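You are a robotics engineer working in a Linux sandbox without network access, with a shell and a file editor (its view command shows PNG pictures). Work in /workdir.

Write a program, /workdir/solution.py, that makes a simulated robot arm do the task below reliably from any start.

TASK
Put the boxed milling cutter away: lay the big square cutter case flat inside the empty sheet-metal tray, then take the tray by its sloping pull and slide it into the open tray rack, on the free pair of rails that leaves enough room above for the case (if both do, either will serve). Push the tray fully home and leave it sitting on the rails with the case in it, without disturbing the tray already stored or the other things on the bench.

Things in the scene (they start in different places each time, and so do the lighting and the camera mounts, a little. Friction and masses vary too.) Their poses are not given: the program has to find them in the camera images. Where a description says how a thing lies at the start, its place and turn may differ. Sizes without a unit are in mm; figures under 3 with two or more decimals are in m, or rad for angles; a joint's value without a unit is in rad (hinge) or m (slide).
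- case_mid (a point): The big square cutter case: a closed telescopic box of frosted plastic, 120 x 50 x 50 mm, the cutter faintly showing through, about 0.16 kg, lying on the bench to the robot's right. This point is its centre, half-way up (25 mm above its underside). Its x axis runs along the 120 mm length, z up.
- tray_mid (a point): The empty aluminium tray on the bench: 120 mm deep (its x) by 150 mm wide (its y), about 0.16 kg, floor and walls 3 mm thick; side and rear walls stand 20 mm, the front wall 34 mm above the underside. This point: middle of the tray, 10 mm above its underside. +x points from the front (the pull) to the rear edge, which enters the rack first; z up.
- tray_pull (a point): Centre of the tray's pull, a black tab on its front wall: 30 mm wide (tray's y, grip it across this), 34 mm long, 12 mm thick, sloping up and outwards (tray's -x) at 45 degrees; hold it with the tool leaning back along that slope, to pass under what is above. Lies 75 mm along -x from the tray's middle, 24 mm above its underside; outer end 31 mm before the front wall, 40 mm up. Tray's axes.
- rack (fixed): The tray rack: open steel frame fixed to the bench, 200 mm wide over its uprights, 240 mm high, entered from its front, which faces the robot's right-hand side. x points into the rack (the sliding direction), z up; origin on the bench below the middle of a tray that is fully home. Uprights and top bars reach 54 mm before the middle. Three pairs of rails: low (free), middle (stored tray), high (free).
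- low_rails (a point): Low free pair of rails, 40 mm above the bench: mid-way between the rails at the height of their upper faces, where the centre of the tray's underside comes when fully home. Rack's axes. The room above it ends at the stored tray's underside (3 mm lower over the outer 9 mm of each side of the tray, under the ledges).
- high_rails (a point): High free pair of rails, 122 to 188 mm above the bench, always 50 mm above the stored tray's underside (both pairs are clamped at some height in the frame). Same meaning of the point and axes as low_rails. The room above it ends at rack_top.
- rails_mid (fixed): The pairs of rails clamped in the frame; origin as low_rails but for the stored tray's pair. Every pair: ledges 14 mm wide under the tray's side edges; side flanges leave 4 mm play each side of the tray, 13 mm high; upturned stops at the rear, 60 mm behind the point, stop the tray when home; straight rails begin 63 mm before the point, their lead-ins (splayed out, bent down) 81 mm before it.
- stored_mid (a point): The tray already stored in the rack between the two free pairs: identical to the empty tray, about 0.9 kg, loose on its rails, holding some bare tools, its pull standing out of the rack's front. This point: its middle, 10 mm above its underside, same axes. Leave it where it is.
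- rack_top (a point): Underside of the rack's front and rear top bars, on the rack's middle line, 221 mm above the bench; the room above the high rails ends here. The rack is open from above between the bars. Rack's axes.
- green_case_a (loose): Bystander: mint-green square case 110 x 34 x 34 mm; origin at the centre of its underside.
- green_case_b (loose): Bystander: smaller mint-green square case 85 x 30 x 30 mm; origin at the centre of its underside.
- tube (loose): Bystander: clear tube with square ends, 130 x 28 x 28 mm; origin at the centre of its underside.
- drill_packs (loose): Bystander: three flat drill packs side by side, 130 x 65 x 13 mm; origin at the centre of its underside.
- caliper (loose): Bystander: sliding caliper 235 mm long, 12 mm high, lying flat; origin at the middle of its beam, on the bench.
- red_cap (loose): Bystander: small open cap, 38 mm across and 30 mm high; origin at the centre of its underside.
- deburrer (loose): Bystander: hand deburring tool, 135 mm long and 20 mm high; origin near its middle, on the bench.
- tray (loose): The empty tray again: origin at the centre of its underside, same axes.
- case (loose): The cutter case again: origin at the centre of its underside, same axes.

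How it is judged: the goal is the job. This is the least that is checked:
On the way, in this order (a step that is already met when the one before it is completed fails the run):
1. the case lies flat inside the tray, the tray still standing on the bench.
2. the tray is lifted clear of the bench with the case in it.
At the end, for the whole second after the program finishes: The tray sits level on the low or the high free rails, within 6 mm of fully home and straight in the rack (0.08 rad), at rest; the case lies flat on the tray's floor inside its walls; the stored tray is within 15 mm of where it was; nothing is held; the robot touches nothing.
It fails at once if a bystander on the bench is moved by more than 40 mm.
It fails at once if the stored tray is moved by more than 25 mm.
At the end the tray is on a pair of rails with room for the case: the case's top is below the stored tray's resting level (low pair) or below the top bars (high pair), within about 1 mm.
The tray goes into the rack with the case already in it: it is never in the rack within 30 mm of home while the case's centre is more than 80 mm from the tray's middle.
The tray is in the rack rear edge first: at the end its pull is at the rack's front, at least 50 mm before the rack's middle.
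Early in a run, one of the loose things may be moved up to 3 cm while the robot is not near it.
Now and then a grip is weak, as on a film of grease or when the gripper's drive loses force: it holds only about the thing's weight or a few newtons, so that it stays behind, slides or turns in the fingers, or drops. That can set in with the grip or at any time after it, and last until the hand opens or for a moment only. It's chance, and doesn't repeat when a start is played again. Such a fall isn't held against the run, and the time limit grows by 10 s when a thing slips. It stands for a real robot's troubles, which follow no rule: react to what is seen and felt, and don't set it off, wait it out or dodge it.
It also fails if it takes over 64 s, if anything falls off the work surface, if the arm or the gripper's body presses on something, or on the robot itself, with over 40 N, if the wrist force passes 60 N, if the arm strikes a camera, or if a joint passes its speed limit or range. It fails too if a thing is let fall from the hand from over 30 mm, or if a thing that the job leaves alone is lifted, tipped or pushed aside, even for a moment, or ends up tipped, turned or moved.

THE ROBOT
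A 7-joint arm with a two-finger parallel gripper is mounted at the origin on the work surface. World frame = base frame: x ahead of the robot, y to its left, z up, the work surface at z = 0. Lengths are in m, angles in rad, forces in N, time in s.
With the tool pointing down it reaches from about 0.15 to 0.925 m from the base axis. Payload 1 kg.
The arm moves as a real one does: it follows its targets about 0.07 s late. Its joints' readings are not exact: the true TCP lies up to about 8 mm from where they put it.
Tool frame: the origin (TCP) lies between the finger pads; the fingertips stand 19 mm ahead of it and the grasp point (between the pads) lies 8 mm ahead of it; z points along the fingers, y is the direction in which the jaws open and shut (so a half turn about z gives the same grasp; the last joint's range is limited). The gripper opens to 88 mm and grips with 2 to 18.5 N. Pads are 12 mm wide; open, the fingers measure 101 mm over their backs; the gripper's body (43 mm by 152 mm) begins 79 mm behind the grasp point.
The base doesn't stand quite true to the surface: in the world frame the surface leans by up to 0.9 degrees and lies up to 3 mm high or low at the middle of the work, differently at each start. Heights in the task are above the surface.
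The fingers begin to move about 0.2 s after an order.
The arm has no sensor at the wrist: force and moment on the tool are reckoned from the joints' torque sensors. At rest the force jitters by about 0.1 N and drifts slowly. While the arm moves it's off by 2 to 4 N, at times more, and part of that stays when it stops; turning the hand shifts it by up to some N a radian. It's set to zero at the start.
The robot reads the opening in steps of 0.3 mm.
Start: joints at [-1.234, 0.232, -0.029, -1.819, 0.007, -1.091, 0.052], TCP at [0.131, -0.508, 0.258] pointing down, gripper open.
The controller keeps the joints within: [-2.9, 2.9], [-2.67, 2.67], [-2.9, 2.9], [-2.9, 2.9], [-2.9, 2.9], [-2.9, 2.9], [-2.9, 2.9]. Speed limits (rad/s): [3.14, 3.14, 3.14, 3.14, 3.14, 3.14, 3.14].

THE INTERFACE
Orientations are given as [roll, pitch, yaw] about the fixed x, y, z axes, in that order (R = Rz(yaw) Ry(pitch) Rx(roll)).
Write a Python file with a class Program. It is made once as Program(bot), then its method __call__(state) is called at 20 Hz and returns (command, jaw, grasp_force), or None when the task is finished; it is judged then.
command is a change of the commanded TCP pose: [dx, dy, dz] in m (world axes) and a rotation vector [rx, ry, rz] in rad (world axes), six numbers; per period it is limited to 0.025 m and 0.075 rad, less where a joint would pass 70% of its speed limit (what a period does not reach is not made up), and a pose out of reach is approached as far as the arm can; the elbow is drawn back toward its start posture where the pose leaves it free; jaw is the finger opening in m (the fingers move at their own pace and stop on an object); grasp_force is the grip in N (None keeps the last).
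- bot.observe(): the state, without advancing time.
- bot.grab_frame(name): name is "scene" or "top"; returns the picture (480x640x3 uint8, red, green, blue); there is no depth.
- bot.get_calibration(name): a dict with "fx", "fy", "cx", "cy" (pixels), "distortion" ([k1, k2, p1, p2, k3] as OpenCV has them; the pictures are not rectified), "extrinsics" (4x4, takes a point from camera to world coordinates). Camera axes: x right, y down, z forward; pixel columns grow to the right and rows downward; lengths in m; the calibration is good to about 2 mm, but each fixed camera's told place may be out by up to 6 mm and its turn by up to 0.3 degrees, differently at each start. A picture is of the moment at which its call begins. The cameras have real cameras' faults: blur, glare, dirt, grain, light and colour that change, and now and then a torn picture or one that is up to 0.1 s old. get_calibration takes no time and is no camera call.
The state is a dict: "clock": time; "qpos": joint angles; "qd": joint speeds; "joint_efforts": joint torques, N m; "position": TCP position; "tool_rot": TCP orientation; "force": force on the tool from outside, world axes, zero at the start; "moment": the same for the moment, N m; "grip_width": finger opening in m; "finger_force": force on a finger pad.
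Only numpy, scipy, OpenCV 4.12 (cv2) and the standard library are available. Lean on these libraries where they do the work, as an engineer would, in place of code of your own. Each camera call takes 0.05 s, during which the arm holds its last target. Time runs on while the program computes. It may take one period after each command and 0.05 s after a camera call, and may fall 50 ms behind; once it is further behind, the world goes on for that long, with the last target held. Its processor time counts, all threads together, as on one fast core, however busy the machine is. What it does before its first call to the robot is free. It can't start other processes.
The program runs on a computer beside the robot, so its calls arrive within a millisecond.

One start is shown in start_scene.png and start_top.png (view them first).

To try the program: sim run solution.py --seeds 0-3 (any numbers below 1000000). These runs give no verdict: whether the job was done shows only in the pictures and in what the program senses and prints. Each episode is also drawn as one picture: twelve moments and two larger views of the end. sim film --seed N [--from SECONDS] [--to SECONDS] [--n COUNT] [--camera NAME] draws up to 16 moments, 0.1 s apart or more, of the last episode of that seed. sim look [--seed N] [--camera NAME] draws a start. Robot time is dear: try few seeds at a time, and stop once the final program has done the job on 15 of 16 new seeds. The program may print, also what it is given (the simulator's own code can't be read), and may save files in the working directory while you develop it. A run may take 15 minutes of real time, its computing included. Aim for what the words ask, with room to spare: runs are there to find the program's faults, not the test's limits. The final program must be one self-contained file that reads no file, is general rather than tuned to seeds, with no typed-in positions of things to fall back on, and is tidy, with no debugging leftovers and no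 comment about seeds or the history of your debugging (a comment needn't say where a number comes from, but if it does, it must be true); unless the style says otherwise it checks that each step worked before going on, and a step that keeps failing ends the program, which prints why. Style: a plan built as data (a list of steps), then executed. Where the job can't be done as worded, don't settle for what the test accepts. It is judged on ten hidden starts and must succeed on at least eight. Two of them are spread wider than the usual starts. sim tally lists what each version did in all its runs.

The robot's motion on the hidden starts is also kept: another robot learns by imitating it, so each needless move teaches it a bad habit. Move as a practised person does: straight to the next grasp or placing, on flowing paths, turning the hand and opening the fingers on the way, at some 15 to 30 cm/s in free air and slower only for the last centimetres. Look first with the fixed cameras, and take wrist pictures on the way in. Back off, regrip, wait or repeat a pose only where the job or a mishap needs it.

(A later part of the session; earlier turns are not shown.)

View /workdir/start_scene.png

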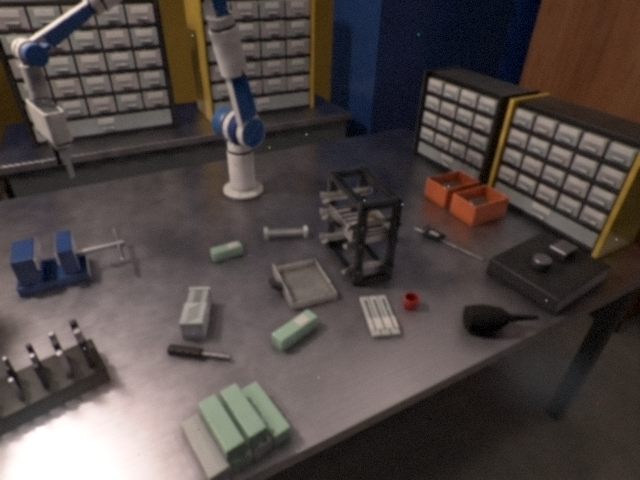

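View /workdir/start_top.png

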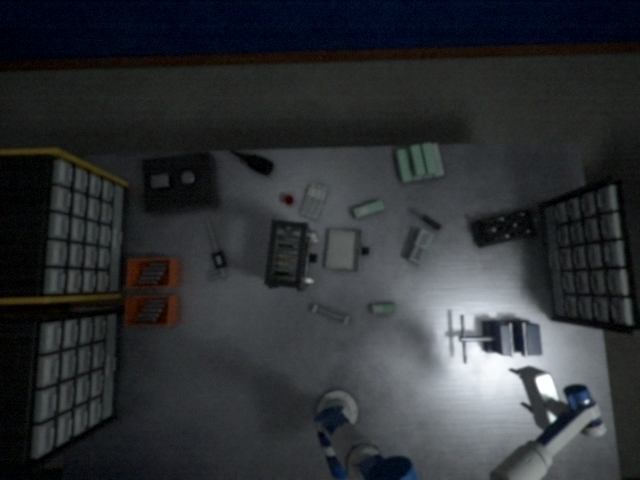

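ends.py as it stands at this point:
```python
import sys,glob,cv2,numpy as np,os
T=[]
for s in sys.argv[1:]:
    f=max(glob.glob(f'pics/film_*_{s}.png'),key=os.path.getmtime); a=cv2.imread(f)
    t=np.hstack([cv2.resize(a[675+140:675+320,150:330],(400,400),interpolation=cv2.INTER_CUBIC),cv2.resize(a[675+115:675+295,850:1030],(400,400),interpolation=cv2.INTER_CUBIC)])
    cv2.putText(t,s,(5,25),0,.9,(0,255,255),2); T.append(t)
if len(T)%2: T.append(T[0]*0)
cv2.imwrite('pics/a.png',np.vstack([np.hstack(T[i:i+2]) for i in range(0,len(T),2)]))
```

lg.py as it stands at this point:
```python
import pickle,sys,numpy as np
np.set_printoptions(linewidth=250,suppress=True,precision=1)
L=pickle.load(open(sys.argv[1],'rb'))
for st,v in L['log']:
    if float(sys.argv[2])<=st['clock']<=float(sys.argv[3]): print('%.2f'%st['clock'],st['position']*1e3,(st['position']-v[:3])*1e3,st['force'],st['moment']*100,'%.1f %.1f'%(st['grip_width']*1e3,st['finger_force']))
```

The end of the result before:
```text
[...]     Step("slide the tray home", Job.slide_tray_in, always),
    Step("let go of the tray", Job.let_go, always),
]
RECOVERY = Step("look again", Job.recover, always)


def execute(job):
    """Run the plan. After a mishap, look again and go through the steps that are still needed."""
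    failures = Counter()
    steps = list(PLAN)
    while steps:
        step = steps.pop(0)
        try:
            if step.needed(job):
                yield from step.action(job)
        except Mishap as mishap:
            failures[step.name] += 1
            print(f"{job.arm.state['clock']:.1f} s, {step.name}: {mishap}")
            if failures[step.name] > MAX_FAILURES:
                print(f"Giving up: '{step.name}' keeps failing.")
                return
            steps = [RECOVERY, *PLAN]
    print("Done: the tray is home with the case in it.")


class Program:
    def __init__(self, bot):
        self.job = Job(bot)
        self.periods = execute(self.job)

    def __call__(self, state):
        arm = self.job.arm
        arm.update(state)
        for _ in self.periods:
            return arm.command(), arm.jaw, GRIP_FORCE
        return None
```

```bash
cd /workdir && time sim run devrun.py --seeds 100,102,104,106 2>&1 | tail -150
```

```text
seed 100: ran (18.15 s, 1.8 s of it while the program computed)
  peaks (forces smoothed over 0.04 s; joint_speed as a share of its limit): {'wrist_N': 16.77, 'joint_speed': 0.27}
  printed:
       0.2 find_rack [561.6 129.5   0. ] 1.07 q0.87 h 123
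       0.2 find_tray [589.8 -89.   -0.1] 1.32 q0.95 
       0.2 find_case [ 462.5 -277.7    0.8] 0.01 q0.73 
       0.2 refit [-0.1 -0.1 -0. ] -0.00 q0.95 pitch -0.000
       0.2 refit [ 0.  -0.2 -0.2] 0.00 q0.73 pitch -0.000
       4.0 find_hand [-0.5 -2.1  3.8] 0.00 q0.33 
       4.0 track [0. 0. 0.] -0.00 q0.29 0.29 0.29
       4.7 track [ 2.4 20.4  0. ] 0.01 q0.91 0.53 0.91
       6.5 find_hand [-0.1 -2.7  3.7] 0.00 q0.46 
       6.5 fit_held_case [ 0.5 -0.   2.7] 0.00 q0.36 pitch -0.010
       6.5 track [0. 0. 0.] -0.00 q0.81 0.81 0.81
       laid [-1.  0.]
       10.5 find_hand [-2.6 -3.8 -2. ] 0.00 q0.77 
       10.5 fit_loaded_tray [-0.1 -0.6  0.7] -0.01 q0.86 pitch -0.000
       10.6 refit [ 0.7  1.3 -1. ] -0.00 q0.76 pitch -0.000
       12.5 fit_held_tray [ 1.3 -0.   0.1] 0.00 q0.81 pitch -0.001
       13.8 find_hand [-3.  -3.6  0.5] 0.00 q0.76 
       13.8 fit_held_tray [ 1.  -0.   0.3] 0.00 q0.74 pitch 0.008
       15.7 stop at [-1.8 -0.9  2.3] rails 40 q [-0.5  0.5  0.3 -2.2  1.3 -0.7  0.7]
       16.9 fit_tray_on_rails [ 0.3 -1.1  0.5] -0.00 q1.84 pitch -0.000
    Done: the tray is home with the case in it.
       logs/r2036882.pkl
seed 102: ran (18.35 s, 1.75 s of it while the program computed)
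  peaks (forces smoothed over 0.04 s; joint_speed as a share of its limit): {'wrist_N': 20.05, 'joint_speed': 0.34}
  printed:
       0.2 find_rack [602.1 139.6   0. ] 1.17 q0.84 h 130
       0.2 find_tray [ 479.9 -110.9   -4.9] 1.34 q0.93 
       0.2 find_case [ 517.8 -273.8   -5. ] 0.24 q0.78 
       0.2 refit [ 0.  -0.   0.1] 0.00 q0.94 pitch -0.000
       0.2 refit [-0.   0.1 -0.1] -0.00 q0.79 pitch -0.000
       4.3 find_hand [ 7.8  9.2 -0.6] 0.00 q0.55 
       4.3 track [0. 0. 0.] -0.00 q0.37 0.37 0.37
       5.0 track [0. 0. 0.] 0.00 q0.76 0.76 0.77
       6.7 find_hand [ 4.7  8.5 -0.6] 0.00 q0.59 
       6.7 fit_held_case [ 0.5  0.  -0.3] 0.00 q0.50 pitch -0.011
       6.7 track [0. 0. 0.] 0.00 q0.60 0.60 0.62
       laid [-0.1  0. ]
       10.7 find_hand [ 5.5  5.6 -3.9] 0.00 q0.80 
       10.7 fit_loaded_tray [ 0.5 -0.7  0.6] -0.02 q0.76 pitch -0.000
       10.8 refit [ 0.8 -1.  -0.6] -0.01 q0.72 pitch -0.000
       12.6 fit_held_tray [ 1.9 -0.   2.9] 0.00 q0.71 pitch 0.023
       13.9 find_hand [ 5.4  6.1 -3. ] 0.00 q0.74 
       13.9 fit_held_tray [ 1.6 -0.   1.9] 0.00 q0.76 pitch 0.010
       15.8 stop at [-0.7 -0.1 -0.3] rails 40 q [-0.5  0.6  0.4 -2.   1.1 -0.7  0.8]
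       17.1 fit_tray_on_rails [ 2.5  2.4 -0.1] -0.01 q1.33 pitch -0.000
    Done: the tray is home with the case in it.
       logs/r2036971.pkl
seed 104: ran (18.62 s, 1.72 s of it while the program computed)
  peaks (forces smoothed over 0.04 s; joint_speed as a share of its limit): {'wrist_N': 19.68, 'joint_speed': 0.26}
  printed:
       0.2 find_rack [513.8 226.2   0. ] 1.10 q0.80 h 121
       0.2 find_tray [531.9  11.3  -5.1] 1.51 q0.93 
       0.2 find_case [ 376.7 -296.5   -2.7] 0.16 q0.69 
       0.2 refit [ 0.3 -0.6  0.6] -0.01 q0.94 pitch -0.000
       0.2 refit [0.6 0.5 0.1] -0.00 q0.70 pitch -0.000
       3.7 find_hand [-2.8  7.2  2.5] 0.00 q0.51 
       3.7 track [0. 0. 0.] 0.00 q0.28 0.28 0.28
       4.4 track [-22.1   7.4   0. ] 0.01 q0.77 0.16 0.77
       6.7 find_hand [-3.9  8.6  2.5] 0.00 q0.54 
       6.7 fit_held_case [ 0.7 -0.  -0.3] 0.00 q0.44 pitch -0.013
       6.7 track [0. 0. 0.] -0.00 q0.53 0.53 0.55
       laid [2.4 0. ]
       10.7 find_hand [-3.4  6.6 -1.1] 0.00 q0.72 
       10.7 fit_loaded_tray [-1.   0.3  0.3] -0.01 q0.76 pitch -0.000
       10.8 refit [ 0.3 -0.3  0.5] -0.02 q0.68 pitch -0.000
       12.6 fit_held_tray [1.4 0.  1.6] 0.00 q0.74 pitch 0.002
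       14.1 find_hand [-4.7  4.9 -1.3] 0.00 q0.72 
       14.1 fit_held_tray [ 1.6 -0.   1.6] 0.00 q0.72 pitch -0.014
       16.1 stop at [ 1.  -0.3 -1.4] rails 40 q [-0.3  0.5  0.2 -2.3  1.5 -0.6  0.6]
       17.3 fit_tray_on_rails [0.4 0.7 0.1] 0.00 q1.15 pitch -0.000
    Done: the tray is home with the case in it.
       logs/r2036798.pkl
seed 106: ran (19.47 s, 1.82 s of it while the program computed)
  peaks (forces smoothed over 0.04 s; joint_speed as a share of its limit): {'wrist_N': 21.56, 'joint_speed': 0.47}
  printed:
       0.2 find_rack [497.2 261.8   0. ] 1.49 q0.87 h 95
       0.2 find_tray [556.2 -93.2  -6.6] 0.70 q0.81 
       0.2 find_case [ 484.4 -350.    -7.2] 0.38 q0.88 
       0.2 refit [0.3 0.2 0.1] 0.00 q0.81 pitch -0.000
       0.2 refit [ 0.2  0.1 -0.1] 0.00 q0.88 pitch -0.000
       4.1 find_hand [ 2.   1.6 -1.8] 0.00 q0.66 
       4.1 track [0. 0. 0.] -0.00 q0.63 0.63 0.64
       4.8 track [0. 0. 0.] -0.00 q0.73 0.73 0.73
       7.1 find_hand [-0.9  3.2 -1.7] 0.00 q0.62 
       7.1 fit_held_case [-0.5  0.   2. ] -0.00 q0.30 pitch 0.010
       7.1 track [-12.1 -15.4   0. ] 0.03 q0.59 0.17 0.59
       laid [1. 0.]
       11.2 find_hand [-0.9  0.6 -3.3] 0.00 q0.84 
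       11.2 fit_loaded_tray [ 0.5 -4.2  2.2] -0.01 q0.83 pitch -0.000
       11.3 refit [ 1.8 -2.5  0.9] 0.00 q0.80 pitch -0.000
       13.2 fit_held_tray [1.5 0.  1.9] 0.00 q0.77 pitch 0.009
       14.9 find_hand [-0.6  1.2 -2.2] 0.00 q0.90 
       14.9 fit_held_tray [ 0.6 -0.  -0.3] 0.00 q0.73 pitch -0.017
       17.0 stop at [ 1.5 -0.9  0.6] rails 145 q [-0.2  0.3  0.3 -2.1  1.  -0.9  1. ]
       18.2 fit_tray_on_rails [-7.   0.2  3.8] 0.00 q0.91 pitch -0.000
    Done: the tray is home with the case in it.
       logs/r2036925.pkl
seed 100 drawn, picture: /workdir/pics/film_77_100.png
seed 102 drawn, picture: /workdir/pics/film_77_102.png
seed 104 drawn, picture: /workdir/pics/film_77_104.png
seed 106 drawn, picture: /workdir/pics/film_77_106.png
4 run

real	0m27.439s
user	0m0.024s
sys	0m0.015s
```

```bash
cd /workdir && python3 ends.py 100 102 104 106; cat lg.py; python3 lg.py logs/r2036971.pkl 3 18
```

View /workdir/pics/a.png

```text
import pickle,sys,numpy as np
np.set_printoptions(linewidth=250,suppress=True,precision=1)
L=pickle.load(open(sys.argv[1],'rb'))
for st,v in L['log']:
    if float(sys.argv[2])<=st['clock']<=float(sys.argv[3]): print('%.2f'%st['clock'],st['position']*1e3,(st['position']-v[:3])*1e3,st['force'],st['moment']*100,'%.1f %.1f'%(st['grip_width']*1e3,st['finger_force']))
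3.01 [ 333.1 -385.9  173.6] [-3.2 -2.3  3.1] [-0.5 -0.7  2.1] [-3.2 -3.3 -2.6] 82.0 0.0
3.06 [ 345.2 -378.6  168.6] [-3.2 -2.2  3.1] [-0.5 -1.5  1.5] [-2.5 -3.1 -5.8] 82.0 0.0
3.11 [ 357.1 -371.3  163.5] [-3.2 -2.2  3. ] [-0.3 -1.2 -0.7] [-0.9  2.5 -3.2] 82.0 0.0
3.16 [ 368.5 -363.7  158.1] [-3.5 -1.7  2.6] [ 0.6 -0.9 -0.9] [-1.6  1.3 -2.2] 82.0 0.0
3.21 [ 379.7 -356.1  152.7] [-4.1 -1.2  2.2] [-0.5 -0.5  0.3] [-0.9  2.3 -1. ] 82.0 0.0
3.26 [ 390.9 -348.9  147.7] [-4.2 -0.9  2. ] [-0.2 -0.5  0.2] [-0.6 -1.4 -1.2] 82.0 0.0
3.31 [ 402.2 -342.1  142.9] [-4.2 -0.9  1.9] [ 0.7 -0.9  0.3] [-1.1 -1.8 -3.8] 82.0 0.0
3.36 [ 413.2 -335.4  138.3] [-4.1 -0.8  1.9] [0.8 0.4 0.5] [ 1.4 -3.8  2.2] 82.0 0.0
3.41 [ 423.9 -328.9  133.8] [-3.9 -0.7  1.9] [ 0.7 -0.5  0.4] [ 0.7 -2.6 -2.6] 82.0 0.0
3.46 [ 434.2 -322.7  129.5] [-3.8 -0.6  1.8] [0.7 0.2 0.3] [-0.  -2.1 -0.1] 82.0 0.0
3.51 [ 444.1 -316.6  125.3] [-3.7 -0.5  1.7] [0.8 1.2 0.3] [ 3.1 -3.4  2. ] 82.0 0.0
3.56 [ 453.6 -310.9  121.3] [-3.5 -0.4  1.7] [-0.8  0.1  1.7] [ 2.3 -2.3  1.8] 82.0 0.0
3.61 [ 462.7 -305.7  117.5] [-3.2 -0.5  1.6] [ 0.1 -0.9  0.5] [-1.4 -1.5 -1.4] 82.0 0.0
3.66 [ 471.3 -300.9  113.9] [-2.8 -0.7  1.5] [ 0.3 -0.   0.8] [ 1.2 -3.6 -0.9] 82.0 0.0
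3.71 [ 479.4 -296.4  110.6] [-2.4 -0.9  1.4] [-1.2  0.6  0.8] [ 2.5 -0.3  2.4] 82.0 0.0
3.76 [ 486.8 -292.2  107.5] [-2.1 -1.   1.3] [-0.9  0.2  0.5] [ 0.4 -0.8  1.8] 82.0 0.0
3.81 [ 493.4 -288.4  104.6] [-1.9 -1.   1.1] [-0.4 -0.1  0.9] [-0.8 -4.3  0.1] 82.0 0.0
3.86 [ 499.3 -284.9  102.1] [-1.6 -1.   1. ] [-0.2 -1.4  0.3] [-0.9 -0.1 -3.3] 82.0 0.0
3.91 [ 504.5 -281.9   99.9] [-1.4 -0.9  0.9] [-0.3 -0.3 -0.2] [-2.1  0.8  1.7] 82.0 0.0
3.96 [ 509.2 -278.9   98. ] [-0.8 -0.4  0.8] [0.3 0.3 0.5] [ 1.2 -2.7  0.5] 82.0 0.0
4.01 [ 513.2 -276.1   96.6] [-0.1  0.4  0.7] [-0.8 -0.4  0.5] [-1.4  0.3  0.8] 82.0 0.0
4.06 [ 516.1 -274.2   95.5] [0.4 0.7 0.6] [-0.8 -0.1  0.8] [ 2.5 -1.4  1.9] 82.0 0.0
4.11 [ 517.7 -273.5   94.7] [0.5 0.6 0.5] [-1.  -0.1  0.6] [0.5 0.1 0.6] 82.0 0.0
4.16 [ 518.4 -273.3   94.4] [0.6 0.5 0.4] [-0.9 -0.2  1. ] [ 0.8 -0.  -0.2] 82.0 0.0
4.21 [ 518.3 -273.5   94.3] [0.5 0.2 0.3] [-1.  -0.1  0.9] [0.2 1.  0.7] 82.0 0.0
4.36 [ 517.7 -274.4   94.4] [-0.1 -0.7  0.4] [-0.   0.1  1.3] [ 0.8 -2.7  0.6] 82.0 0.0
4.41 [ 517.7 -274.7   93.8] [0.8 0.  0.8] [0.4 0.2 1.7] [ 3.7 -3.3 -2.2] 82.0 0.0
4.46 [ 517.2 -276.5   92.3] [2.3 0.6 1.8] [ 0.6 -0.4  1.4] [ 2.8 -4.2 -1.9] 82.0 0.0
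4.51 [ 515.5 -279.3   89.2] [2.9 0.6 2.6] [ 0.7 -0.5  1.7] [-0.2 -4.7 -2. ] 82.0 0.0
4.56 [ 513.  -281.9   84.5] [2.4 0.2 2.7] [ 1.2 -0.2  1.4] [ 1.8 -4.7  0.5] 82.0 0.0
4.61 [ 510.8 -283.6   78.9] [ 0.9 -0.6  2.4] [0.5 0.1 1.5] [ 0.9 -2.1  0.2] 82.0 0.0
4.66 [ 509.9 -284.1   72.9] [-0.1 -1.1  2. ] [ 1.4 -0.6  0.8] [-0.5 -4.  -3.4] 82.0 0.0
4.71 [ 509.7 -283.8   67.1] [-0.3 -0.8  1.6] [ 1.3 -0.4  0.7] [-0.6 -3.9 -2.1] 82.0 0.0
4.76 [ 509.7 -283.3   61.7] [-0.2 -0.3  1.1] [ 1.5 -0.1  0.9] [ 1.5 -2.8 -2.2] 82.0 0.0
4.81 [ 509.7 -282.9   57.2] [-0.2  0.1  0.6] [ 1.  -0.4  0.3] [-0.3 -3.5 -2.1] 82.0 0.0
4.86 [ 509.7 -282.6   53.8] [-0.3  0.3  0.1] [ 1.8 -0.1  0.2] [ 1.1 -6.2 -4. ] 82.0 0.0
4.91 [ 509.6 -282.5   52. ] [-0.3  0.5 -0.5] [ 1.5 -0.4  0.7] [ 0.5 -4.  -3. ] 82.0 0.0
5.06 [ 509.5 -282.3   51.4] [-0.4  0.7 -1. ] [ 1.8 -0.3  0.9] [-0.9 -5.5 -3.2] 77.8 0.0
5.11 [ 509.4 -282.1   51.4] [-0.6  0.9 -1.1] [ 1.8 -0.2  0.8] [-0.3 -3.3 -3.5] 70.4 0.0
5.16 [ 509.2 -282.1   51.5] [-0.8  0.9 -1. ] [ 1.7 -0.3  0.7] [ 0.6 -5.  -2.7] 61.8 0.0
5.21 [ 509.2 -282.3   51.7] [-0.7  0.6 -0.8] [ 1.2 -0.1  0.7] [-20.5  -4.9  -4.3] 52.6 1.1
5.26 [ 509.3 -282.4   51.8] [-0.6  0.5 -0.7] [ 1.8 -0.1 -1.4] [-0.9 -4.1 -2.9] 49.9 18.4
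5.31 [ 509.3 -282.4   51.9] [-0.6  0.5 -0.5] [ 1.7  0.1 -1.3] [ 0.6 -3.4 -3.1] 49.9 18.4
5.36 [ 509.3 -282.3   52.3] [-0.6  0.6 -1.3] [ 2.2  0.2 -1.7] [ 0.4 -6.1 -2.4] 49.9 18.4
5.41 [ 509.  -282.1   53.9] [-1.   0.8 -2.6] [ 1.8  0.3 -1.9] [ 0.7 -3.3 -2.9] 49.9 18.4
5.46 [ 508.8 -282.1   57.4] [-1.1  0.9 -3.4] [ 1.5  0.1 -2.6] [-0.8 -1.1 -1.7] 49.9 18.4
5.51 [ 509.1 -282.2   62.7] [-0.9  0.8 -3.5] [ 1.4 -0.2 -2.4] [-0.1 -1.8 -2.9] 49.9 18.4
5.56 [ 509.5 -282.4   69.1] [-0.5  0.5 -3.2] [ 0.9  0.5 -1.6] [-0.5 -3.1 -0.8] 49.9 18.4
5.61 [ 509.9 -282.6   76. ] [-0.1  0.3 -2.6] [ 0.3 -0.3 -1.7] [-1.9 -0.3 -0.7] 49.9 18.4
5.66 [ 510.2 -282.7   82.8] [ 0.3  0.2 -2.1] [ 0.8 -0.7 -0.8] [-3.9 -4.1 -2.9] 49.9 18.4
5.71 [ 510.1 -281.8   89.1] [ 0.7 -0.8 -1.5] [ 1.5 -1.2  0.1] [-4.9 -7.8 -2.7] 49.9 18.4
5.76 [ 509.7 -279.    94.7] [ 1.7 -2.4 -0.7] [ 1.3 -0.8 -0.7] [-6.5 -4.5 -2.4] 49.9 18.4
5.81 [ 508.6 -273.8   99.1] [ 2.6 -3.7  0.3] [ 1.2 -0.7 -0.4] [-5.6 -4.  -1.4] 49.9 18.4
5.86 [ 506.3 -266.2  101.7] [ 2.9 -4.4  1.2] [ 0.1 -0.2  0. ] [-2.2 -2.7  0.1] 49.9 18.4
5.91 [ 503.4 -256.8  102.6] [ 3.  -4.8  1.9] [ 0.  -2.5 -1.2] [-8.7 -1.5 -4.6] 49.9 18.4
5.96 [ 499.9 -246.   102.5] [ 2.8 -4.8  1.8] [ 0.3 -1.4 -2.3] [-5.8  1.7 -1.2] 49.9 18.4
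6.01 [ 496.2 -234.3  102.2] [ 2.7 -4.8  1.5] [-1.9 -1.  -2.1] [-3.3  4.5 -1.4] 49.9 18.4
6.06 [ 492.4 -222.   102. ] [ 2.6 -4.7  1.3] [ 0.2 -0.7 -1.9] [-2.5 -0.6 -1.3] 49.9 18.4
6.11 [ 488.6 -209.6  101.9] [ 2.6 -4.5  1.2] [ 0.5  0.3 -1.9] [ 0.4  0.4 -1.1] 49.9 18.4
6.16 [ 484.9 -197.3  101.9] [ 2.6 -4.3  1.2] [ 2.3  0.8 -2.6] [ 1.2 -2.5 -1.7] 49.9 18.4
6.21 [ 481.2 -185.4  102. ] [ 2.5 -3.9  1.3] [ 1.4 -0.6 -2.1] [-0.7 -1.8 -2.2] 49.9 18.4
6.26 [ 477.9 -174.2  102. ] [ 2.4 -3.4  1.3] [ 1.4  0.4 -0.8] [ 3.5 -3.4 -1.2] 49.9 18.4
6.31 [ 474.9 -164.2  102. ] [ 2.3 -2.8  1.3] [ 1.2  0.4 -1.1] [ 5.5 -2.1 -0.2] 49.9 18.4
6.36 [ 472.3 -155.6  102.1] [ 2.1 -2.1  1.4] [ 0.9 -0.7 -1.4] [ 2.3 -2.  -4.2] 49.9 18.4
6.41 [ 470.2 -148.8  102.1] [ 1.9 -1.3  1.4] [ 1.  -0.1 -1.7] [ 5.4 -0.3 -1.2] 49.9 18.4
6.46 [ 468.8 -144.1  102.1] [ 1.7 -0.4  1.4] [ 1.5 -0.4 -1.6] [ 5.3 -2.2 -4.3] 49.9 18.4
6.51 [ 468.2 -141.9  102.1] [1.4 0.6 1.4] [ 1.  -0.2 -1.1] [ 3.2 -1.5 -2.4] 49.9 18.4
6.56 [ 468.1 -141.5  102. ] [1.3 1.  1.3] [ 0.8 -1.  -1.1] [-1.1 -3.2 -1.9] 49.9 18.4
6.76 [ 467.9 -142.4  101.9] [1.1 0.1 1.2] [ 0.7 -0.8 -1.1] [-2.2 -2.5 -2.9] 49.9 18.4
6.81 [ 467.8 -142.6  100.5] [ 0.  -0.4  2.4] [ 0.4 -0.1 -0.7] [-0.4  2.1 -0.1] 49.9 18.4
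6.86 [ 468.2 -142.9   97. ] [-0.3 -0.8  1.7] [ 0.7 -0.4 -1.1] [-1.7 -2.3 -1.3] 49.9 18.4
6.91 [ 468.4 -142.8   92.5] [-0.4 -0.8  0.7] [ 0.4 -0.3 -1.2] [ 0.7 -1.6 -1. ] 49.9 18.4
6.96 [ 468.2 -142.6   88.1] [-0.6 -0.6  0.1] [ 1.  -0.4 -1. ] [-0.2 -4.3 -1.8] 49.9 18.4
7.01 [ 467.9 -142.5   83.8] [-0.9 -0.5 -0.3] [ 0.6 -0.2 -1.1] [ 0.7 -3.2 -1.7] 49.9 18.4
7.06 [ 467.7 -142.5   79.7] [-1.1 -0.4 -0.4] [ 0.3  0.2 -1.8] [ 1.7 -0.  -1.1] 49.9 18.4
7.11 [ 467.6 -142.6   75.8] [-1.2 -0.3 -0.5] [ 0.6  0.5 -0.4] [ 2.4 -3.9  1.2] 49.9 18.4
7.16 [ 467.4 -142.7   72.1] [-1.2 -0.1 -0.7] [ 0.6  1.  -0.3] [ 1.6 -5.5  2.9] 49.9 18.4
7.21 [ 467.2 -143.    69.2] [-1.3 -0.  -1.1] [ 0.7  0.7 -0.2] [ 1.4 -6.3  0.6] 49.9 18.4
7.26 [ 467.2 -143.3   67. ] [-1.3  0.  -1.4] [ 0.6  1.2 -0.1] [ 2.5 -6.1  3.5] 49.9 18.4
7.31 [ 467.3 -143.8   65.2] [-1.1  0.1 -1.2] [1.6 1.4 0.9] [  3.6 -10.5   2.7] 49.9 18.4
7.36 [ 467.4 -144.2   63.4] [-0.9  0.1 -0.9] [1.4 1.4 0.7] [ 2.4 -8.6  1.9] 49.9 18.4
7.41 [ 467.4 -144.6   61.4] [-0.7  0.2 -0.8] [0.8 1.3 0.7] [ 2.9 -8.   2.2] 49.9 18.4
7.46 [ 467.3 -144.9   59.2] [-0.7  0.4 -0.7] [1.8 1.5 0.1] [ 3.9 -8.1  3.9] 49.9 18.4
7.51 [ 467.2 -145.2   57. ] [-0.7  0.6 -0.7] [1.7 0.5 0.7] [ 0.7 -8.2  0.5] 49.9 18.4
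7.56 [ 467.1 -145.6   55.6] [-0.6  0.7 -0.1] [-2.1  3.2 24. ] [88.5 47.3  1.3] 49.9 18.5
7.61 [ 467.9 -146.3   55.6] [0.3 0.5 1.7] [-2.2  2.3 22.3] [74.1 56.6  3.4] 49.9 18.5
7.66 [ 468.4 -146.7   55.6] [0.8 0.1 1.7] [-2.1  3.3 21.1] [87.4 51.2  5.2] 49.9 18.5
7.71 [ 468.5 -146.8   55.6] [ 0.8 -0.   1.7] [-2.1  3.2 20.7] [86.7 50.3  5.8] 49.9 18.5
7.76 [ 468.5 -146.8   55.6] [ 0.8 -0.   1.8] [-1.9  3.2 20.2] [84.1 47.9  4.4] 49.9 18.5
7.81 [ 468.5 -147.1   54.6] [ 0.9 -0.4  0.7] [1.3 0.2 2.3] [-0.8 -7.9  1.9] 53.8 0.0
7.86 [ 467.5 -147.1   53.4] [-0.1 -0.4 -0.5] [1.4 0.3 2.2] [ 0.5 -8.3  0.7] 57.9 0.0
7.91 [ 467.  -147.1   52.8] [-0.6 -0.4 -1.1] [1.2 0.2 1.8] [ 1.2 -6.7  0.9] 59.4 0.0
7.96 [ 466.6 -147.1   52.8] [-1.  -0.3 -2.1] [1.9 0.3 1.5] [ -1.  -10.9  -1.9] 59.7 0.0
8.01 [ 465.4 -146.7   53.8] [-2.2  0.  -3.9] [2.1 0.6 0.6] [-0.7 -7.3  1.3] 60.0 0.0
8.06 [ 464.5 -146.5   56.7] [-3.2  0.3 -5.1] [ 1.7  0.8 -0.4] [ 1.4 -0.6  1.2] 60.0 0.0
8.11 [ 464.5 -146.5   61.4] [-3.1  0.3 -5.2] [ 1.7  0.1 -0.4] [-1.  -2.8 -0. ] 60.0 0.0
8.16 [ 465.1 -146.6   67.1] [-2.5  0.2 -4.8] [ 0.9  0.7 -0.6] [ 1.2 -0.   1.8] 60.0 0.0
8.21 [ 465.8 -146.7   72.8] [-1.8  0.  -4. ] [ 0.6  0.9 -0.2] [ 1.2 -1.1  2.6] 60.0 0.0
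8.26 [ 466.4 -146.8   78. ] [-1.2 -0.1 -3.2] [ 0.3  0.3 -0.7] [ 0.1  0.8 -0.9] 60.0 0.0
8.31 [ 466.7 -146.9   81.9] [-0.9 -0.  -2.3] [0.6 0.5 0.1] [ 0.4 -1.   1.8] 60.0 0.0
8.36 [ 466.8 -147.3   84.3] [-0.8  0.1 -1.5] [1.4 0.6 0.4] [-0.4 -2.2  1.3] 60.0 0.0
8.41 [ 466.6 -147.9   85.3] [-0.7  0.3 -0.5] [1.3 0.5 0.3] [ 2.  -1.2 -0.3] 60.0 0.0
8.46 [ 466.3 -148.8   85.6] [-0.8  0.4 -0.1] [ 1.2  0.2 -0. ] [-0.5 -2.7 -0.8] 60.0 0.0
8.51 [ 466.  -150.    85.4] [-0.8  0.5 -0.3] [1.3 0.4 0.2] [ 0.6 -2.8  0.4] 60.0 0.0
8.56 [ 465.6 -151.4   85.1] [-0.8  0.7 -0.6] [ 1.1  0.6 -0.1] [ 1.3 -3.4  1. ] 60.0 0.0
8.61 [ 465.3 -152.8   84.8] [-0.7  1.2 -0.8] [0.8 0.4 0.5] [ 2.3 -5.3  0.6] 60.0 0.0
8.66 [ 465.  -154.3   84.5] [-0.6  1.6 -0.9] [1.  0.  0.4] [-1.1 -3.7 -0.3] 60.0 0.0
8.71 [ 464.6 -156.3   84.4] [-0.5  1.9 -0.9] [0.9 1.5 0.8] [ 3.2 -6.2  4.4] 60.0 0.0
8.76 [ 464.1 -158.5   84.3] [-0.4  2.1 -0.9] [0.5 1.5 1. ] [ 0.9 -5.9  3.2] 60.0 0.0
8.81 [ 463.6 -161.    84.2] [-0.3  2.3 -0.9] [0.5 1.3 0.8] [-0.2 -5.5  3. ] 60.0 0.0
8.86 [ 463.  -163.7   84. ] [-0.2  2.4 -0.9] [-0.9  2.   1.4] [ 2.3 -4.3  2.6] 60.0 0.0
8.91 [ 462.4 -166.5   83.9] [-0.1  2.5 -1. ] [-0.9  2.2  1.2] [ 1.6 -5.   4.8] 60.0 0.0
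8.96 [ 461.8 -169.5   83.7] [-0.   2.6 -1. ] [-0.9  1.   2.1] [-3.4 -6.6  0.4] 60.0 0.0
9.01 [ 461.2 -172.6   83.6] [ 0.   2.6 -1. ] [-0.4  1.8  0.6] [ 0.6 -4.9  3.8] 60.0 0.0
9.06 [ 460.5 -175.9   83.4] [ 0.1  2.6 -1. ] [0.2 1.4 0.8] [-0.9 -7.8  3. ] 60.0 0.0
9.11 [ 459.8 -179.2   83.3] [ 0.2  2.7 -1. ] [ 0.8  1.  -0. ] [-2.  -6.7  3.2] 60.0 0.0
9.16 [ 459.  -182.7   83.1] [ 0.2  2.7 -1. ] [ 1.9  1.7 -0.3] [ -1.9 -10.1   4.4] 60.0 0.0
9.21 [ 458.3 -186.2   82.9] [ 0.3  2.7 -1.1] [1.4 1.3 0.1] [ -4.5 -11.    2.9] 60.0 0.0
9.26 [ 457.5 -189.8   82.7] [ 0.3  2.6 -1.1] [ 1.5  1.3 -0.5] [-4.5 -9.9  3.9] 60.0 0.0
9.31 [ 456.7 -193.4   82.5] [ 0.3  2.6 -1.1] [1.6 1.  0.6] [ -6.7 -11.6   3.6] 60.0 0.0
9.36 [ 455.9 -197.1   82.3] [ 0.3  2.5 -1.1] [1.2 0.6 0. ] [ -7.9 -10.7   2.2] 60.0 0.0
9.41 [ 455.  -201.    82.1] [ 0.2  2.3 -1.1] [-0.   0.9 -0.9] [-8.2 -6.1  1.1] 60.0 0.0
9.46 [ 453.9 -205.    82. ] [-0.   1.8 -1.1] [ 1.1  0.6 -1.6] [-9.5 -7.4  1.2] 60.0 0.0
9.51 [ 452.7 -209.2   81.8] [-0.4  1.1 -1.2] [ 0.4  0.  -0.6] [-13.6  -5.9   2.2] 60.0 0.0
9.56 [ 451.7 -213.1   81.6] [-0.6  0.7 -1.2] [-0.1  1.5 -0.6] [-9.3 -3.9  2. ] 55.8 0.0
9.61 [ 450.8 -216.7   81.4] [-0.7  0.6 -1.2] [-0.5  0.3 -1. ] [-13.3  -2.8  -0.8] 50.8 0.0
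9.66 [ 450.  -220.1   81.2] [-0.7  0.5 -1.3] [-0.2  2.3 -0.3] [-9.5 -3.3  1.6] 49.0 0.0
9.71 [ 449.2 -223.5   81. ] [-0.8  0.5 -1.3] [-0.3  1.9  1. ] [-13.   -3.5   2.8] 48.4 0.0
9.76 [ 448.4 -226.7   80.8] [-0.8  0.4 -1.4] [0.7 1.9 1.1] [-13.2  -5.4   3.4] 48.1 0.0
9.81 [ 447.8 -229.7   80.4] [-0.9  0.1 -1.3] [0.3 1.6 1.4] [-14.4  -3.3   3. ] 48.1 0.0
9.86 [ 447.8 -232.5   79.7] [-0.4 -0.8 -0.9] [0.3 1.7 1.5] [-15.9  -2.7   1.9] 48.1 0.0
9.91 [ 447.9 -234.7   78.6] [ 0.  -1.5 -0.5] [0.1 2.1 1. ] [-14.6  -1.7   1.6] 48.1 0.0
9.96 [ 447.6 -235.8   76.9] [-0.1 -1.8 -0.2] [-0.4  2.9  1.3] [-12.5  -0.2   2. ] 48.1 0.0
10.01 [ 447.4 -236.2   74.8] [-0.3 -1.9 -0. ] [-0.6  2.2  0.8] [-13.4   1.5   1.7] 48.1 0.0
10.06 [ 447.3 -236.2   72.3] [-0.4 -2.1 -0. ] [-0.8  2.8  0.9] [-12.9   3.2   2.2] 48.1 0.0
10.11 [ 447.3 -235.9   69.6] [-0.6 -2.2 -0. ] [-0.3  2.9  0.1] [-12.2   4.    0.1] 48.1 0.0
10.16 [ 447.4 -235.2   66.9] [-0.7 -2.2 -0. ] [ 0.   2.  -0.2] [-15.7   2.9   1.2] 48.1 0.0
10.21 [ 447.5 -234.2   64.1] [-0.8 -2.3 -0.1] [-0.4  1.2  0.3] [-17.6   4.3   0.2] 48.1 0.0
10.26 [ 447.8 -233.    61.4] [-0.8 -2.3 -0.2] [-0.2  0.8  0.6] [-20.7   4.5   3.1] 48.1 0.0
10.31 [ 448.  -231.5   58.8] [-0.9 -2.1 -0.4] [-1.1  1.   0.5] [-19.3   7.9   0.7] 48.1 0.0
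10.36 [ 448.2 -229.8   56.5] [-1.  -1.6 -0.6] [-0.7  0.8  0.9] [-20.4   7.    1.1] 48.1 0.0
10.41 [ 448.4 -228.1   54.4] [-1.1 -1.2 -0.8] [-0.2  0.7  0.7] [-20.1   5.3  -1. ] 48.1 0.0
10.46 [ 448.7 -226.6   52.9] [-1.2 -0.9 -1. ] [-0.3  0.8  0.6] [-20.3   4.8   1.2] 48.1 0.0
10.51 [ 449.1 -225.3   51.9] [-0.9 -0.5 -1.1] [0.1 0.4 0.6] [-22.    3.9  -0.8] 48.1 0.0
10.56 [ 449.4 -224.6   51.5] [-0.6  0.  -1.3] [0.1 0.4 1. ] [-21.8   3.8  -1.5] 48.1 0.0
10.76 [ 449.3 -224.6   50.9] [-0.8  0.  -1.9] [0.1 0.7 0.7] [-20.4   5.6   1.8] 48.1 0.0
10.81 [ 449.3 -224.8   51.4] [-0.8 -0.2 -1.4] [0.  0.6 0.4] [-20.2   5.1   0.5] 48.1 0.0
10.86 [ 449.7 -224.3   52. ] [-0.3 -0.7 -0.7] [0.3 0.8 0.5] [-17.9   2.9   0.2] 48.1 0.0
10.91 [ 449.8 -222.7   52. ] [-0.1 -1.4 -0.3] [0.2 0.2 0.8] [-22.2   4.3  -0.4] 48.1 0.0
10.96 [ 449.7 -219.7   51.3] [-0.2 -1.7  0.1] [0.2 0.6 0.5] [-20.8   4.    1. ] 48.1 0.0
11.01 [ 449.6 -216.    49.9] [-0.5 -1.7  0.5] [0.5 0.8 0.7] [-19.    4.7   0.7] 48.1 0.0
11.06 [ 449.9 -212.4   47.8] [-0.9 -1.4  1.3] [0.8 0.5 0.9] [-21.4   3.9   1.5] 48.1 0.0
11.11 [ 450.8 -209.1   45.2] [-0.8 -1.5  2.2] [0.2 1.3 1.8] [-18.7   3.6   3.7] 48.1 0.0
11.16 [ 451.8 -206.1   41.9] [-0.7 -1.8  2.4] [0.9 0.5 1.9] [-22.3   0.5   1.4] 48.1 0.0
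11.21 [ 452.6 -202.9   38.3] [-0.7 -2.   2.2] [1.2 0.8 2.5] [-21.8  -1.    0.3] 48.1 0.0
11.26 [ 453.3 -199.9   34.8] [-0.9 -2.   1.9] [1.1 0.9 1.5] [-20.8   0.3   2.4] 48.1 0.0
11.31 [ 453.8 -197.3   31.7] [-1.  -2.1  1.5] [ 0.4 -0.6  2.8] [-22.9   5.4   5.9] 48.1 0.4
11.36 [ 454.5 -194.9   29.2] [-0.9 -1.8  1.2] [ 0.4 -1.1  2.4] [-22.7   4.2   4.3] 48.1 0.4
11.41 [ 455.  -192.8   27.5] [-0.8 -1.   0.8] [ 0.  -0.7  1.7] [-22.7   6.2   4. ] 48.1 0.3
11.46 [ 455.5 -191.4   26.7] [-0.4  0.   0.5] [ 0.5 -0.8  2. ] [-23.4   4.5   3.3] 48.1 0.3
11.51 [ 455.7 -191.    26.5] [-0.2  0.4  0.2] [ 0.4 -1.   2. ] [-19.8   5.2   3. ] 48.1 0.4
11.56 [ 455.7 -191.1   26.3] [-0.1  0.3  0.1] [ 0.3 -0.6  1.4] [-23.8   5.4   3. ] 48.1 0.2
11.61 [ 455.6 -191.1   26.1] [-0.2  0.3 -0.1] [ 0.3 -0.1  0.9] [-24.9   5.2   3.8] 44.0 0.1
11.66 [ 455.5 -191.1   26. ] [-0.3  0.3 -0.2] [ 0.5 -0.1  1.1] [-26.3   4.5   2. ] 36.5 0.1
11.71 [ 455.4 -191.1   25.9] [-0.5  0.3 -0.3] [0.4 0.1 1.5] [-18.9   8.7   4.8] 30.0 18.6
11.76 [ 455.4 -191.1   25.9] [-0.5  0.3 -0.3] [0.6 0.  1.6] [-15.8   5.2   4.7] 30.0 18.6
11.81 [ 455.3 -191.1   26. ] [-0.5  0.3 -0.9] [ 1.   0.  -1.2] [-51.1   6.9  -1.2] 30.0 18.6
11.86 [ 455.1 -191.3   26.8] [-0.7  0.1 -1.7] [ 0.5  0.6 -2.5] [-71.3  13.1  -0.5] 30.0 18.6
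11.91 [ 454.8 -191.5   28.9] [-1.  -0.1 -2.3] [ 1.   0.6 -3.5] [-81.2  17.6   2.2] 30.0 18.6
11.96 [ 454.7 -191.6   32.2] [-1.1 -0.2 -2.3] [ 0.7  0.4 -4.8] [-80.1  19.7   2.1] 30.0 18.6
12.01 [ 454.8 -191.6   36.3] [-1.1 -0.2 -2.2] [ 0.3  0.1 -4.3] [-79.3  20.3   0.5] 30.0 18.6
12.06 [ 454.8 -191.5   40.9] [-1.1 -0.1 -2. ] [-0.8 -0.4 -4.3] [-80.6  23.4  -0.5] 30.0 18.6
12.11 [ 454.7 -191.4   45.8] [-1.1  0.  -1.9] [-0.4 -0.2 -4. ] [-79.1  21.1  -0.2] 30.0 18.6
12.16 [ 454.6 -191.2   50.7] [-1.3  0.2 -1.7] [ 0.1 -1.  -4.3] [-82.   19.6   0.4] 30.0 18.6
12.21 [ 454.5 -191.1   55.7] [-1.4  0.3 -1.6] [ 0.4 -0.8 -4.2] [-81.2  19.3   2. ] 30.0 18.6
12.26 [ 454.6 -191.2   60.5] [-1.2  0.2 -1.4] [ 0.4 -0.5 -3.8] [-79.   19.8   1.2] 30.0 18.6
12.31 [ 454.8 -191.4   64.9] [-1.   0.  -1.1] [ 0.4 -0.2 -4.1] [-78.2  18.6  -1.3] 30.0 18.6
12.36 [ 455.  -191.5   68.9] [-0.8 -0.1 -0.9] [-0.5 -1.2 -4.3] [-80.8  22.2  -0.1] 30.0 18.6
12.41 [ 455.2 -191.7   72.2] [-0.6 -0.3 -0.6] [-0.7 -0.4 -4.5] [-77.3  21.8  -0.7] 30.0 18.6
12.46 [ 455.3 -191.7   74.6] [-0.5 -0.3 -0.3] [-0.7  0.3 -4.1] [-74.4  21.6  -0.2] 30.0 18.6
12.51 [ 455.4 -191.8   76.1] [-0.5 -0.4  0. ] [-1.   0.4 -4.1] [-74.6  22.5   0. ] 30.0 18.6
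12.74 [ 455.4 -191.8   76.7] [-0.5 -0.4  0.4] [-1.1  0.4 -4.7] [-80.4  24.8   0.5] 30.0 18.6
12.79 [ 455.8 -191.5   76.6] [-1.2 -2.7  0.4] [-2.2 -0.2 -4. ] [-79.6  32.4  10.7] 30.0 18.6
12.84 [ 457.8 -189.8   76.3] [-0.6 -3.9  0.1] [-1.7 -1.4 -4. ] [-91.8  27.3  -7.4] 30.0 18.6
12.89 [ 459.6 -185.7   76.2] [-0.7 -3.8  0.2] [-1.6 -0.3 -3.6] [-81.5  27.7   0.2] 30.0 18.6
12.94 [ 461.5 -180.5   76.1] [-0.9 -3.5  0.2] [-0.6  0.  -3.4] [-81.7  25.5   1.2] 30.0 18.6
12.99 [ 463.9 -174.7   76. ] [-1.2 -3.2  0.2] [-0.6 -0.1 -3.7] [-80.8  23.3   1. ] 30.0 18.6
13.04 [ 466.6 -168.4   76. ] [-1.3 -3.   0.2] [-0.6  0.6 -3.7] [-80.2  25.6   1.9] 30.0 18.6
13.09 [ 469.6 -161.7   75.9] [-1.3 -2.9  0.2] [ 0.   0.3 -3.9] [-79.7  24.8   1.1] 30.0 18.6
13.14 [ 472.8 -154.6   75.8] [-1.4 -2.7  0.3] [-0.9  0.1 -3. ] [-80.3  27.4  -0.2] 30.0 18.6
13.19 [ 476.1 -147.3   75.7] [-1.4 -2.5  0.3] [-0.6 -0.1 -2.9] [-79.9  26.4  -1.4] 30.0 18.6
13.24 [ 479.4 -139.9   75.6] [-1.4 -2.3  0.4] [-1.6  0.8 -2.9] [-77.4  28.6  -0.3] 30.0 18.6
13.29 [ 482.7 -132.6   75.5] [-1.4 -2.2  0.4] [-1.1  0.6 -2.4] [-78.1  30.4   1.1] 30.0 18.6
13.34 [ 485.9 -125.5   75.4] [-1.4 -2.   0.4] [-0.8  1.4 -3.4] [-75.5  29.9   1. ] 30.0 18.6
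13.39 [ 489.  -118.7   75.3] [-1.4 -1.8  0.4] [-0.   0.7 -3.6] [-77.3  28.1  -0.5] 30.0 18.6
13.44 [ 491.9 -112.2   75.2] [-1.4 -1.5  0.4] [ 0.3  0.6 -3.3] [-75.8  27.3   0.1] 30.0 18.6
13.49 [ 494.6 -106.3   75.1] [-1.3 -1.3  0.4] [-0.8  1.  -2.3] [-74.4  29.7  -0.8] 30.0 18.6
13.54 [ 497.  -101.2   75. ] [-1.2 -1.1  0.4] [-0.8  1.3 -2.3] [-73.6  31.1   0.3] 30.0 18.6
13.59 [499.  -96.8  74.9] [-1.1 -0.9  0.4] [-1.2  1.7 -2.6] [-70.8  32.7  -0.3] 30.0 18.6
13.64 [500.6 -93.4  74.9] [-1.  -0.6  0.4] [-1.5  1.1 -3. ] [-74.   33.8  -1.7] 30.0 18.6
13.69 [501.7 -91.   74.8] [-0.9 -0.3  0.4] [-1.4  1.2 -3. ] [-73.8  35.2  -1.1] 30.0 18.6
13.74 [502.3 -89.8  74.8] [-0.7  0.   0.3] [-1.7  1.3 -3.2] [-72.3  37.4  -0.4] 30.0 18.6
13.79 [502.5 -89.6  74.7] [-0.5  0.1  0.3] [-1.7  1.1 -3. ] [-74.3  38.    0.9] 30.0 18.6
14.05 [502.6 -89.7  74.6] [-0.4  0.1  0.2] [-1.8  1.2 -2.8] [-74.8  38.3   1.4] 30.0 18.6
14.10 [502.9 -89.8  74.3] [-0.9 -1.6 -0.2] [-2.4  0.7 -3. ] [-78.3  40.6   2.6] 30.0 18.6
14.15 [504.3 -88.5  74.2] [-0.4 -2.1 -0.4] [-1.4  0.6 -3.3] [-81.9  35.6  -5. ] 30.0 18.6
14.20 [505.5 -86.1  74.6] [-0.3 -2.2 -0.1] [-2.   0.6 -3.5] [-78.   38.9  -1. ] 30.0 18.6
14.25 [506.8 -83.2  74.7] [-0.3 -2.3  0.1] [-1.1  0.6 -3.3] [-75.5  34.8  -1.5] 30.0 18.6
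14.30 [508.2 -79.6  74.7] [-0.4 -2.4  0.1] [-1.5  0.9 -3.6] [-75.8  36.6  -0.7] 30.0 18.6
14.35 [509.7 -75.5  74.7] [-0.5 -2.3 -0. ] [-1.2 -0.1 -4. ] [-78.8  35.7  -0.3] 30.0 18.6
14.40 [511.5 -70.9  74.6] [-0.6 -2.2 -0.1] [-0.6 -0.3 -3.5] [-78.8  34.5  -0.9] 30.0 18.6
14.45 [513.5 -65.9  74.6] [-0.7 -2.1 -0.1] [-0.5  0.  -3.6] [-77.4  32.3   0.9] 30.0 18.6
14.50 [515.7 -60.6  74.6] [-0.7 -2.1 -0.1] [ 0.3  0.6 -3.2] [-74.7  29.6   1.1] 30.0 18.6
14.55 [518.  -54.9  74.6] [-0.8 -2.1 -0.1] [ 0.2  0.3 -3. ] [-77.6  28.5   1.5] 30.0 18.6
14.60 [520.4 -49.1  74.6] [-0.8 -2.  -0.1] [ 0.4 -0.  -2.6] [-77.3  31.    0.2] 30.0 18.6
14.65 [523.  -43.   74.4] [-0.7 -2.   0.1] [ 1.2  0.5 -3.4] [-75.1  27.2   1.3] 30.0 18.6
14.70 [525.7 -36.8  74.1] [-0.7 -2.1  0.7] [ 0.8  0.3 -3.9] [-75.3  29.6   2.2] 30.0 18.6
14.75 [528.5 -30.6  73.6] [-0.5 -2.2  1.3] [ 0.2 -0.5 -2.2] [-77.5  29.3  -0.4] 30.0 18.6
14.80 [531.3 -24.2  72.6] [-0.4 -2.2  1.5] [ 0.4 -0.4 -2.2] [-80.   29.7  -1.9] 30.0 18.6
14.85 [533.9 -17.7  71.4] [-0.5 -2.2  1.3] [ 0.9 -0.9 -3. ] [-81.5  28.8   0.1] 30.0 18.6
14.90 [536.4 -11.1  70.4] [-0.7 -2.1  0.9] [-0.7 -1.6 -3.5] [-83.4  34.4  -0.2] 30.0 18.6
14.95 [538.9  -4.7  69.8] [-0.8 -2.   0.4] [-0.3 -1.7 -3.5] [-83.9  32.6  -1.8] 30.0 18.6
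15.00 [541.5   1.6  69.6] [-0.9 -1.9  0.2] [ 0.1 -1.1 -3.9] [-82.1  32.4  -1.7] 30.0 18.6
15.05 [543.8   7.9  69.5] [-1.1 -1.8  0.1] [-0.4 -0.6 -3.7] [-78.7  32.3  -0.8] 30.0 18.6
15.10 [546.1  13.9  69.4] [-1.3 -1.7 -0. ] [ 0.2 -0.4 -4.4] [-80.2  25.3 -12.6] 30.0 18.6
15.15 [548.3  19.4  69.2] [-1.4 -1.8 -0.2] [ 0.3 -0.6 -3.9] [-85.3  23.1 -19.6] 30.0 18.6
15.20 [550.6  24.7  69.2] [-1.4 -1.8 -0.2] [ 0.9 -0.3 -3.7] [-82.   22.9 -15.7] 30.0 18.6
15.25 [552.7  29.8  69.1] [-1.3 -1.7 -0.1] [ 0.  -0.6 -3.8] [-81.1  26.4 -13.2] 30.0 18.6
15.30 [554.8  34.5  69. ] [-1.2 -1.5 -0.1] [ 0.  -0.6 -3.5] [-81.5  27.9 -11.6] 30.0 18.6
15.35 [556.7  38.9  68.8] [-1.1 -1.3 -0. ] [-0.3 -0.6 -3. ] [-81.1  29.2 -11. ] 30.0 18.6
15.40 [558.4  42.9  68.5] [-1.  -1.3 -0.1] [ 0.4 -0.6 -3.4] [-80.2  26.6  -8.9] 30.0 18.6
15.45 [559.9  46.7  68.2] [-0.9 -1.2 -0.1] [ 0.8 -0.9 -3.3] [-81.2  26.3  -8.8] 30.0 18.6
15.50 [561.4  50.   68. ] [-0.9 -1.  -0.1] [ 0.7 -0.6 -3.1] [-80.7  25.9  -7.1] 30.0 18.6
15.55 [562.6  52.9  67.8] [-0.8 -0.9 -0.1] [ 0.7 -1.2 -2.8] [-81.9  27.1  -6.8] 30.0 18.6
15.60 [563.6  55.3  67.6] [-0.7 -0.7 -0.1] [ 0.4 -0.8 -2.6] [-81.1  27.1  -7.3] 30.0 18.6
15.65 [564.4  57.   67.6] [-0.6 -0.4 -0.1] [ 0.3 -0.7 -2.8] [-80.9  28.6  -4.4] 30.0 18.6
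15.70 [565.   58.5  67.6] [-0.4 -0.2 -0.1] [ 0.2 -0.5 -2.8] [-80.6  29.2  -4.5] 30.0 18.6
15.75 [565.4  59.5  67.5] [-0.5 -0.3 -0.1] [-1.8 -3.  -2. ] [-104.3   47.8  -10.2] 30.0 18.6
15.80 [565.7  59.7  67.5] [-0.7 -1.4 -0.2] [-3.6 -5.6  1.9] [-89.5  47.2  -1.5] 30.0 18.6
15.85 [565.8  59.7  67.4] [-1.1 -2.6 -0.2] [-6.4 -8.4  5.6] [-75.7  61.7  25.5] 30.0 18.7
15.90 [565.9  59.7  67.4] [-1.6 -3.8 -0.4] [-7.8 -9.4  8.7] [-54.7  68.7  47.2] 30.0 18.7
15.95 [566.   59.6  67.4] [-1.3 -3.7 -0.4] [-7.3 -8.3  8.5] [-45.1  61.2  51.1] 30.0 18.7
16.00 [566.1  59.6  67.4] [-1.  -3.3 -0.4] [-6.  -6.9  6.5] [-53.   54.   42.7] 30.0 18.7
16.05 [566.1  59.6  67.4] [-0.8 -2.8 -0.4] [-5.2 -5.9  5. ] [-60.2  51.9  34.9] 30.0 18.7
16.10 [567.1  60.1  67.8] [ 0.2 -2.1  0. ] [-0.1 -4.1  0.3] [-76.   16.4 -11.3] 33.9 1.8
16.15 [568.   59.8  68.1] [ 1.1 -2.4  0.2] [-0.1 -4.3  0.8] [-77.7  13.2 -14.5] 41.3 2.1
16.20 [568.4  59.6  68.1] [ 1.6 -2.5  0.3] [-0.2 -4.2  0.7] [-76.3  11.3 -16.4] 45.7 2.1
16.25 [568.4  59.7  68.1] [ 1.5 -2.5  0.3] [ 0.  -4.3  0.9] [-79.7  10.7 -17.4] 47.2 2.2
16.30 [567.9  59.8  68.3] [ 1.3 -1.7 -0.2] [ 0.  -3.1 -0.8] [-86.1  17.5 -14.1] 47.8 1.6
16.35 [567.   60.   69.6] [ 1.1  0.1 -0.8] [-0.  -1.2 -1. ] [-59.2  18.5  -5.3] 47.8 0.7
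16.40 [565.7  60.   72.4] [ 0.9  2.8 -0.9] [0.3 0.3 0.3] [-23.9   7.6   1.5] 47.8 0.0
16.45 [564.3  58.6  76.1] [ 0.9  4.8 -0.8] [ 0.2  0.9 -0.9] [-19.1   8.1   1. ] 48.1 0.0
16.50 [562.6  55.3  80.3] [ 0.9  5.4 -0.8] [ 0.4  1.1 -0.1] [-19.4   7.2   2.9] 48.1 0.0
16.55 [560.9  50.7  84.9] [ 0.9  5.  -0.8] [0.4 1.7 0.1] [-17.    7.4   1.9] 48.1 0.0
16.60 [559.   45.5  89.6] [ 0.9  4.2 -0.8] [ 1.7  1.  -0.6] [-19.1   3.9   0.8] 48.1 0.0
16.65 [557.2  40.4  94.3] [ 0.9  3.4 -0.8] [ 0.8  1.4 -0.2] [-17.5   7.   -0.5] 48.1 0.0
16.70 [555.4  35.5  98.8] [ 0.8  2.6 -0.7] [ 1.3  1.2 -0. ] [-16.7   4.8   1.3] 48.1 0.0
16.75 [553.7  31.3 102.7] [ 0.5  1.9 -0.7] [ 1.2  0.9 -0.3] [-19.7   5.6   1.1] 48.1 0.0
16.80 [552.1  27.7 106. ] [ 0.2  1.3 -0.6] [ 1.   0.6 -0.7] [-18.3   5.8   0.4] 48.1 0.0
16.85 [550.9  25.  108.5] [-0.1  0.8 -0.5] [ 0.3  0.5 -0.9] [-19.7   8.5   1.1] 48.1 0.0
16.90 [550.2  23.3 109.9] [-0.4  0.2 -0.3] [ 1.  -0.1 -0.7] [-20.9   5.8   0.3] 48.1 0.0
16.95 [549.8  22.8 110.3] [-0.7 -0.2  0. ] [ 1.1  0.1 -0.7] [-21.9   4.5   0.7] 48.1 0.0
```

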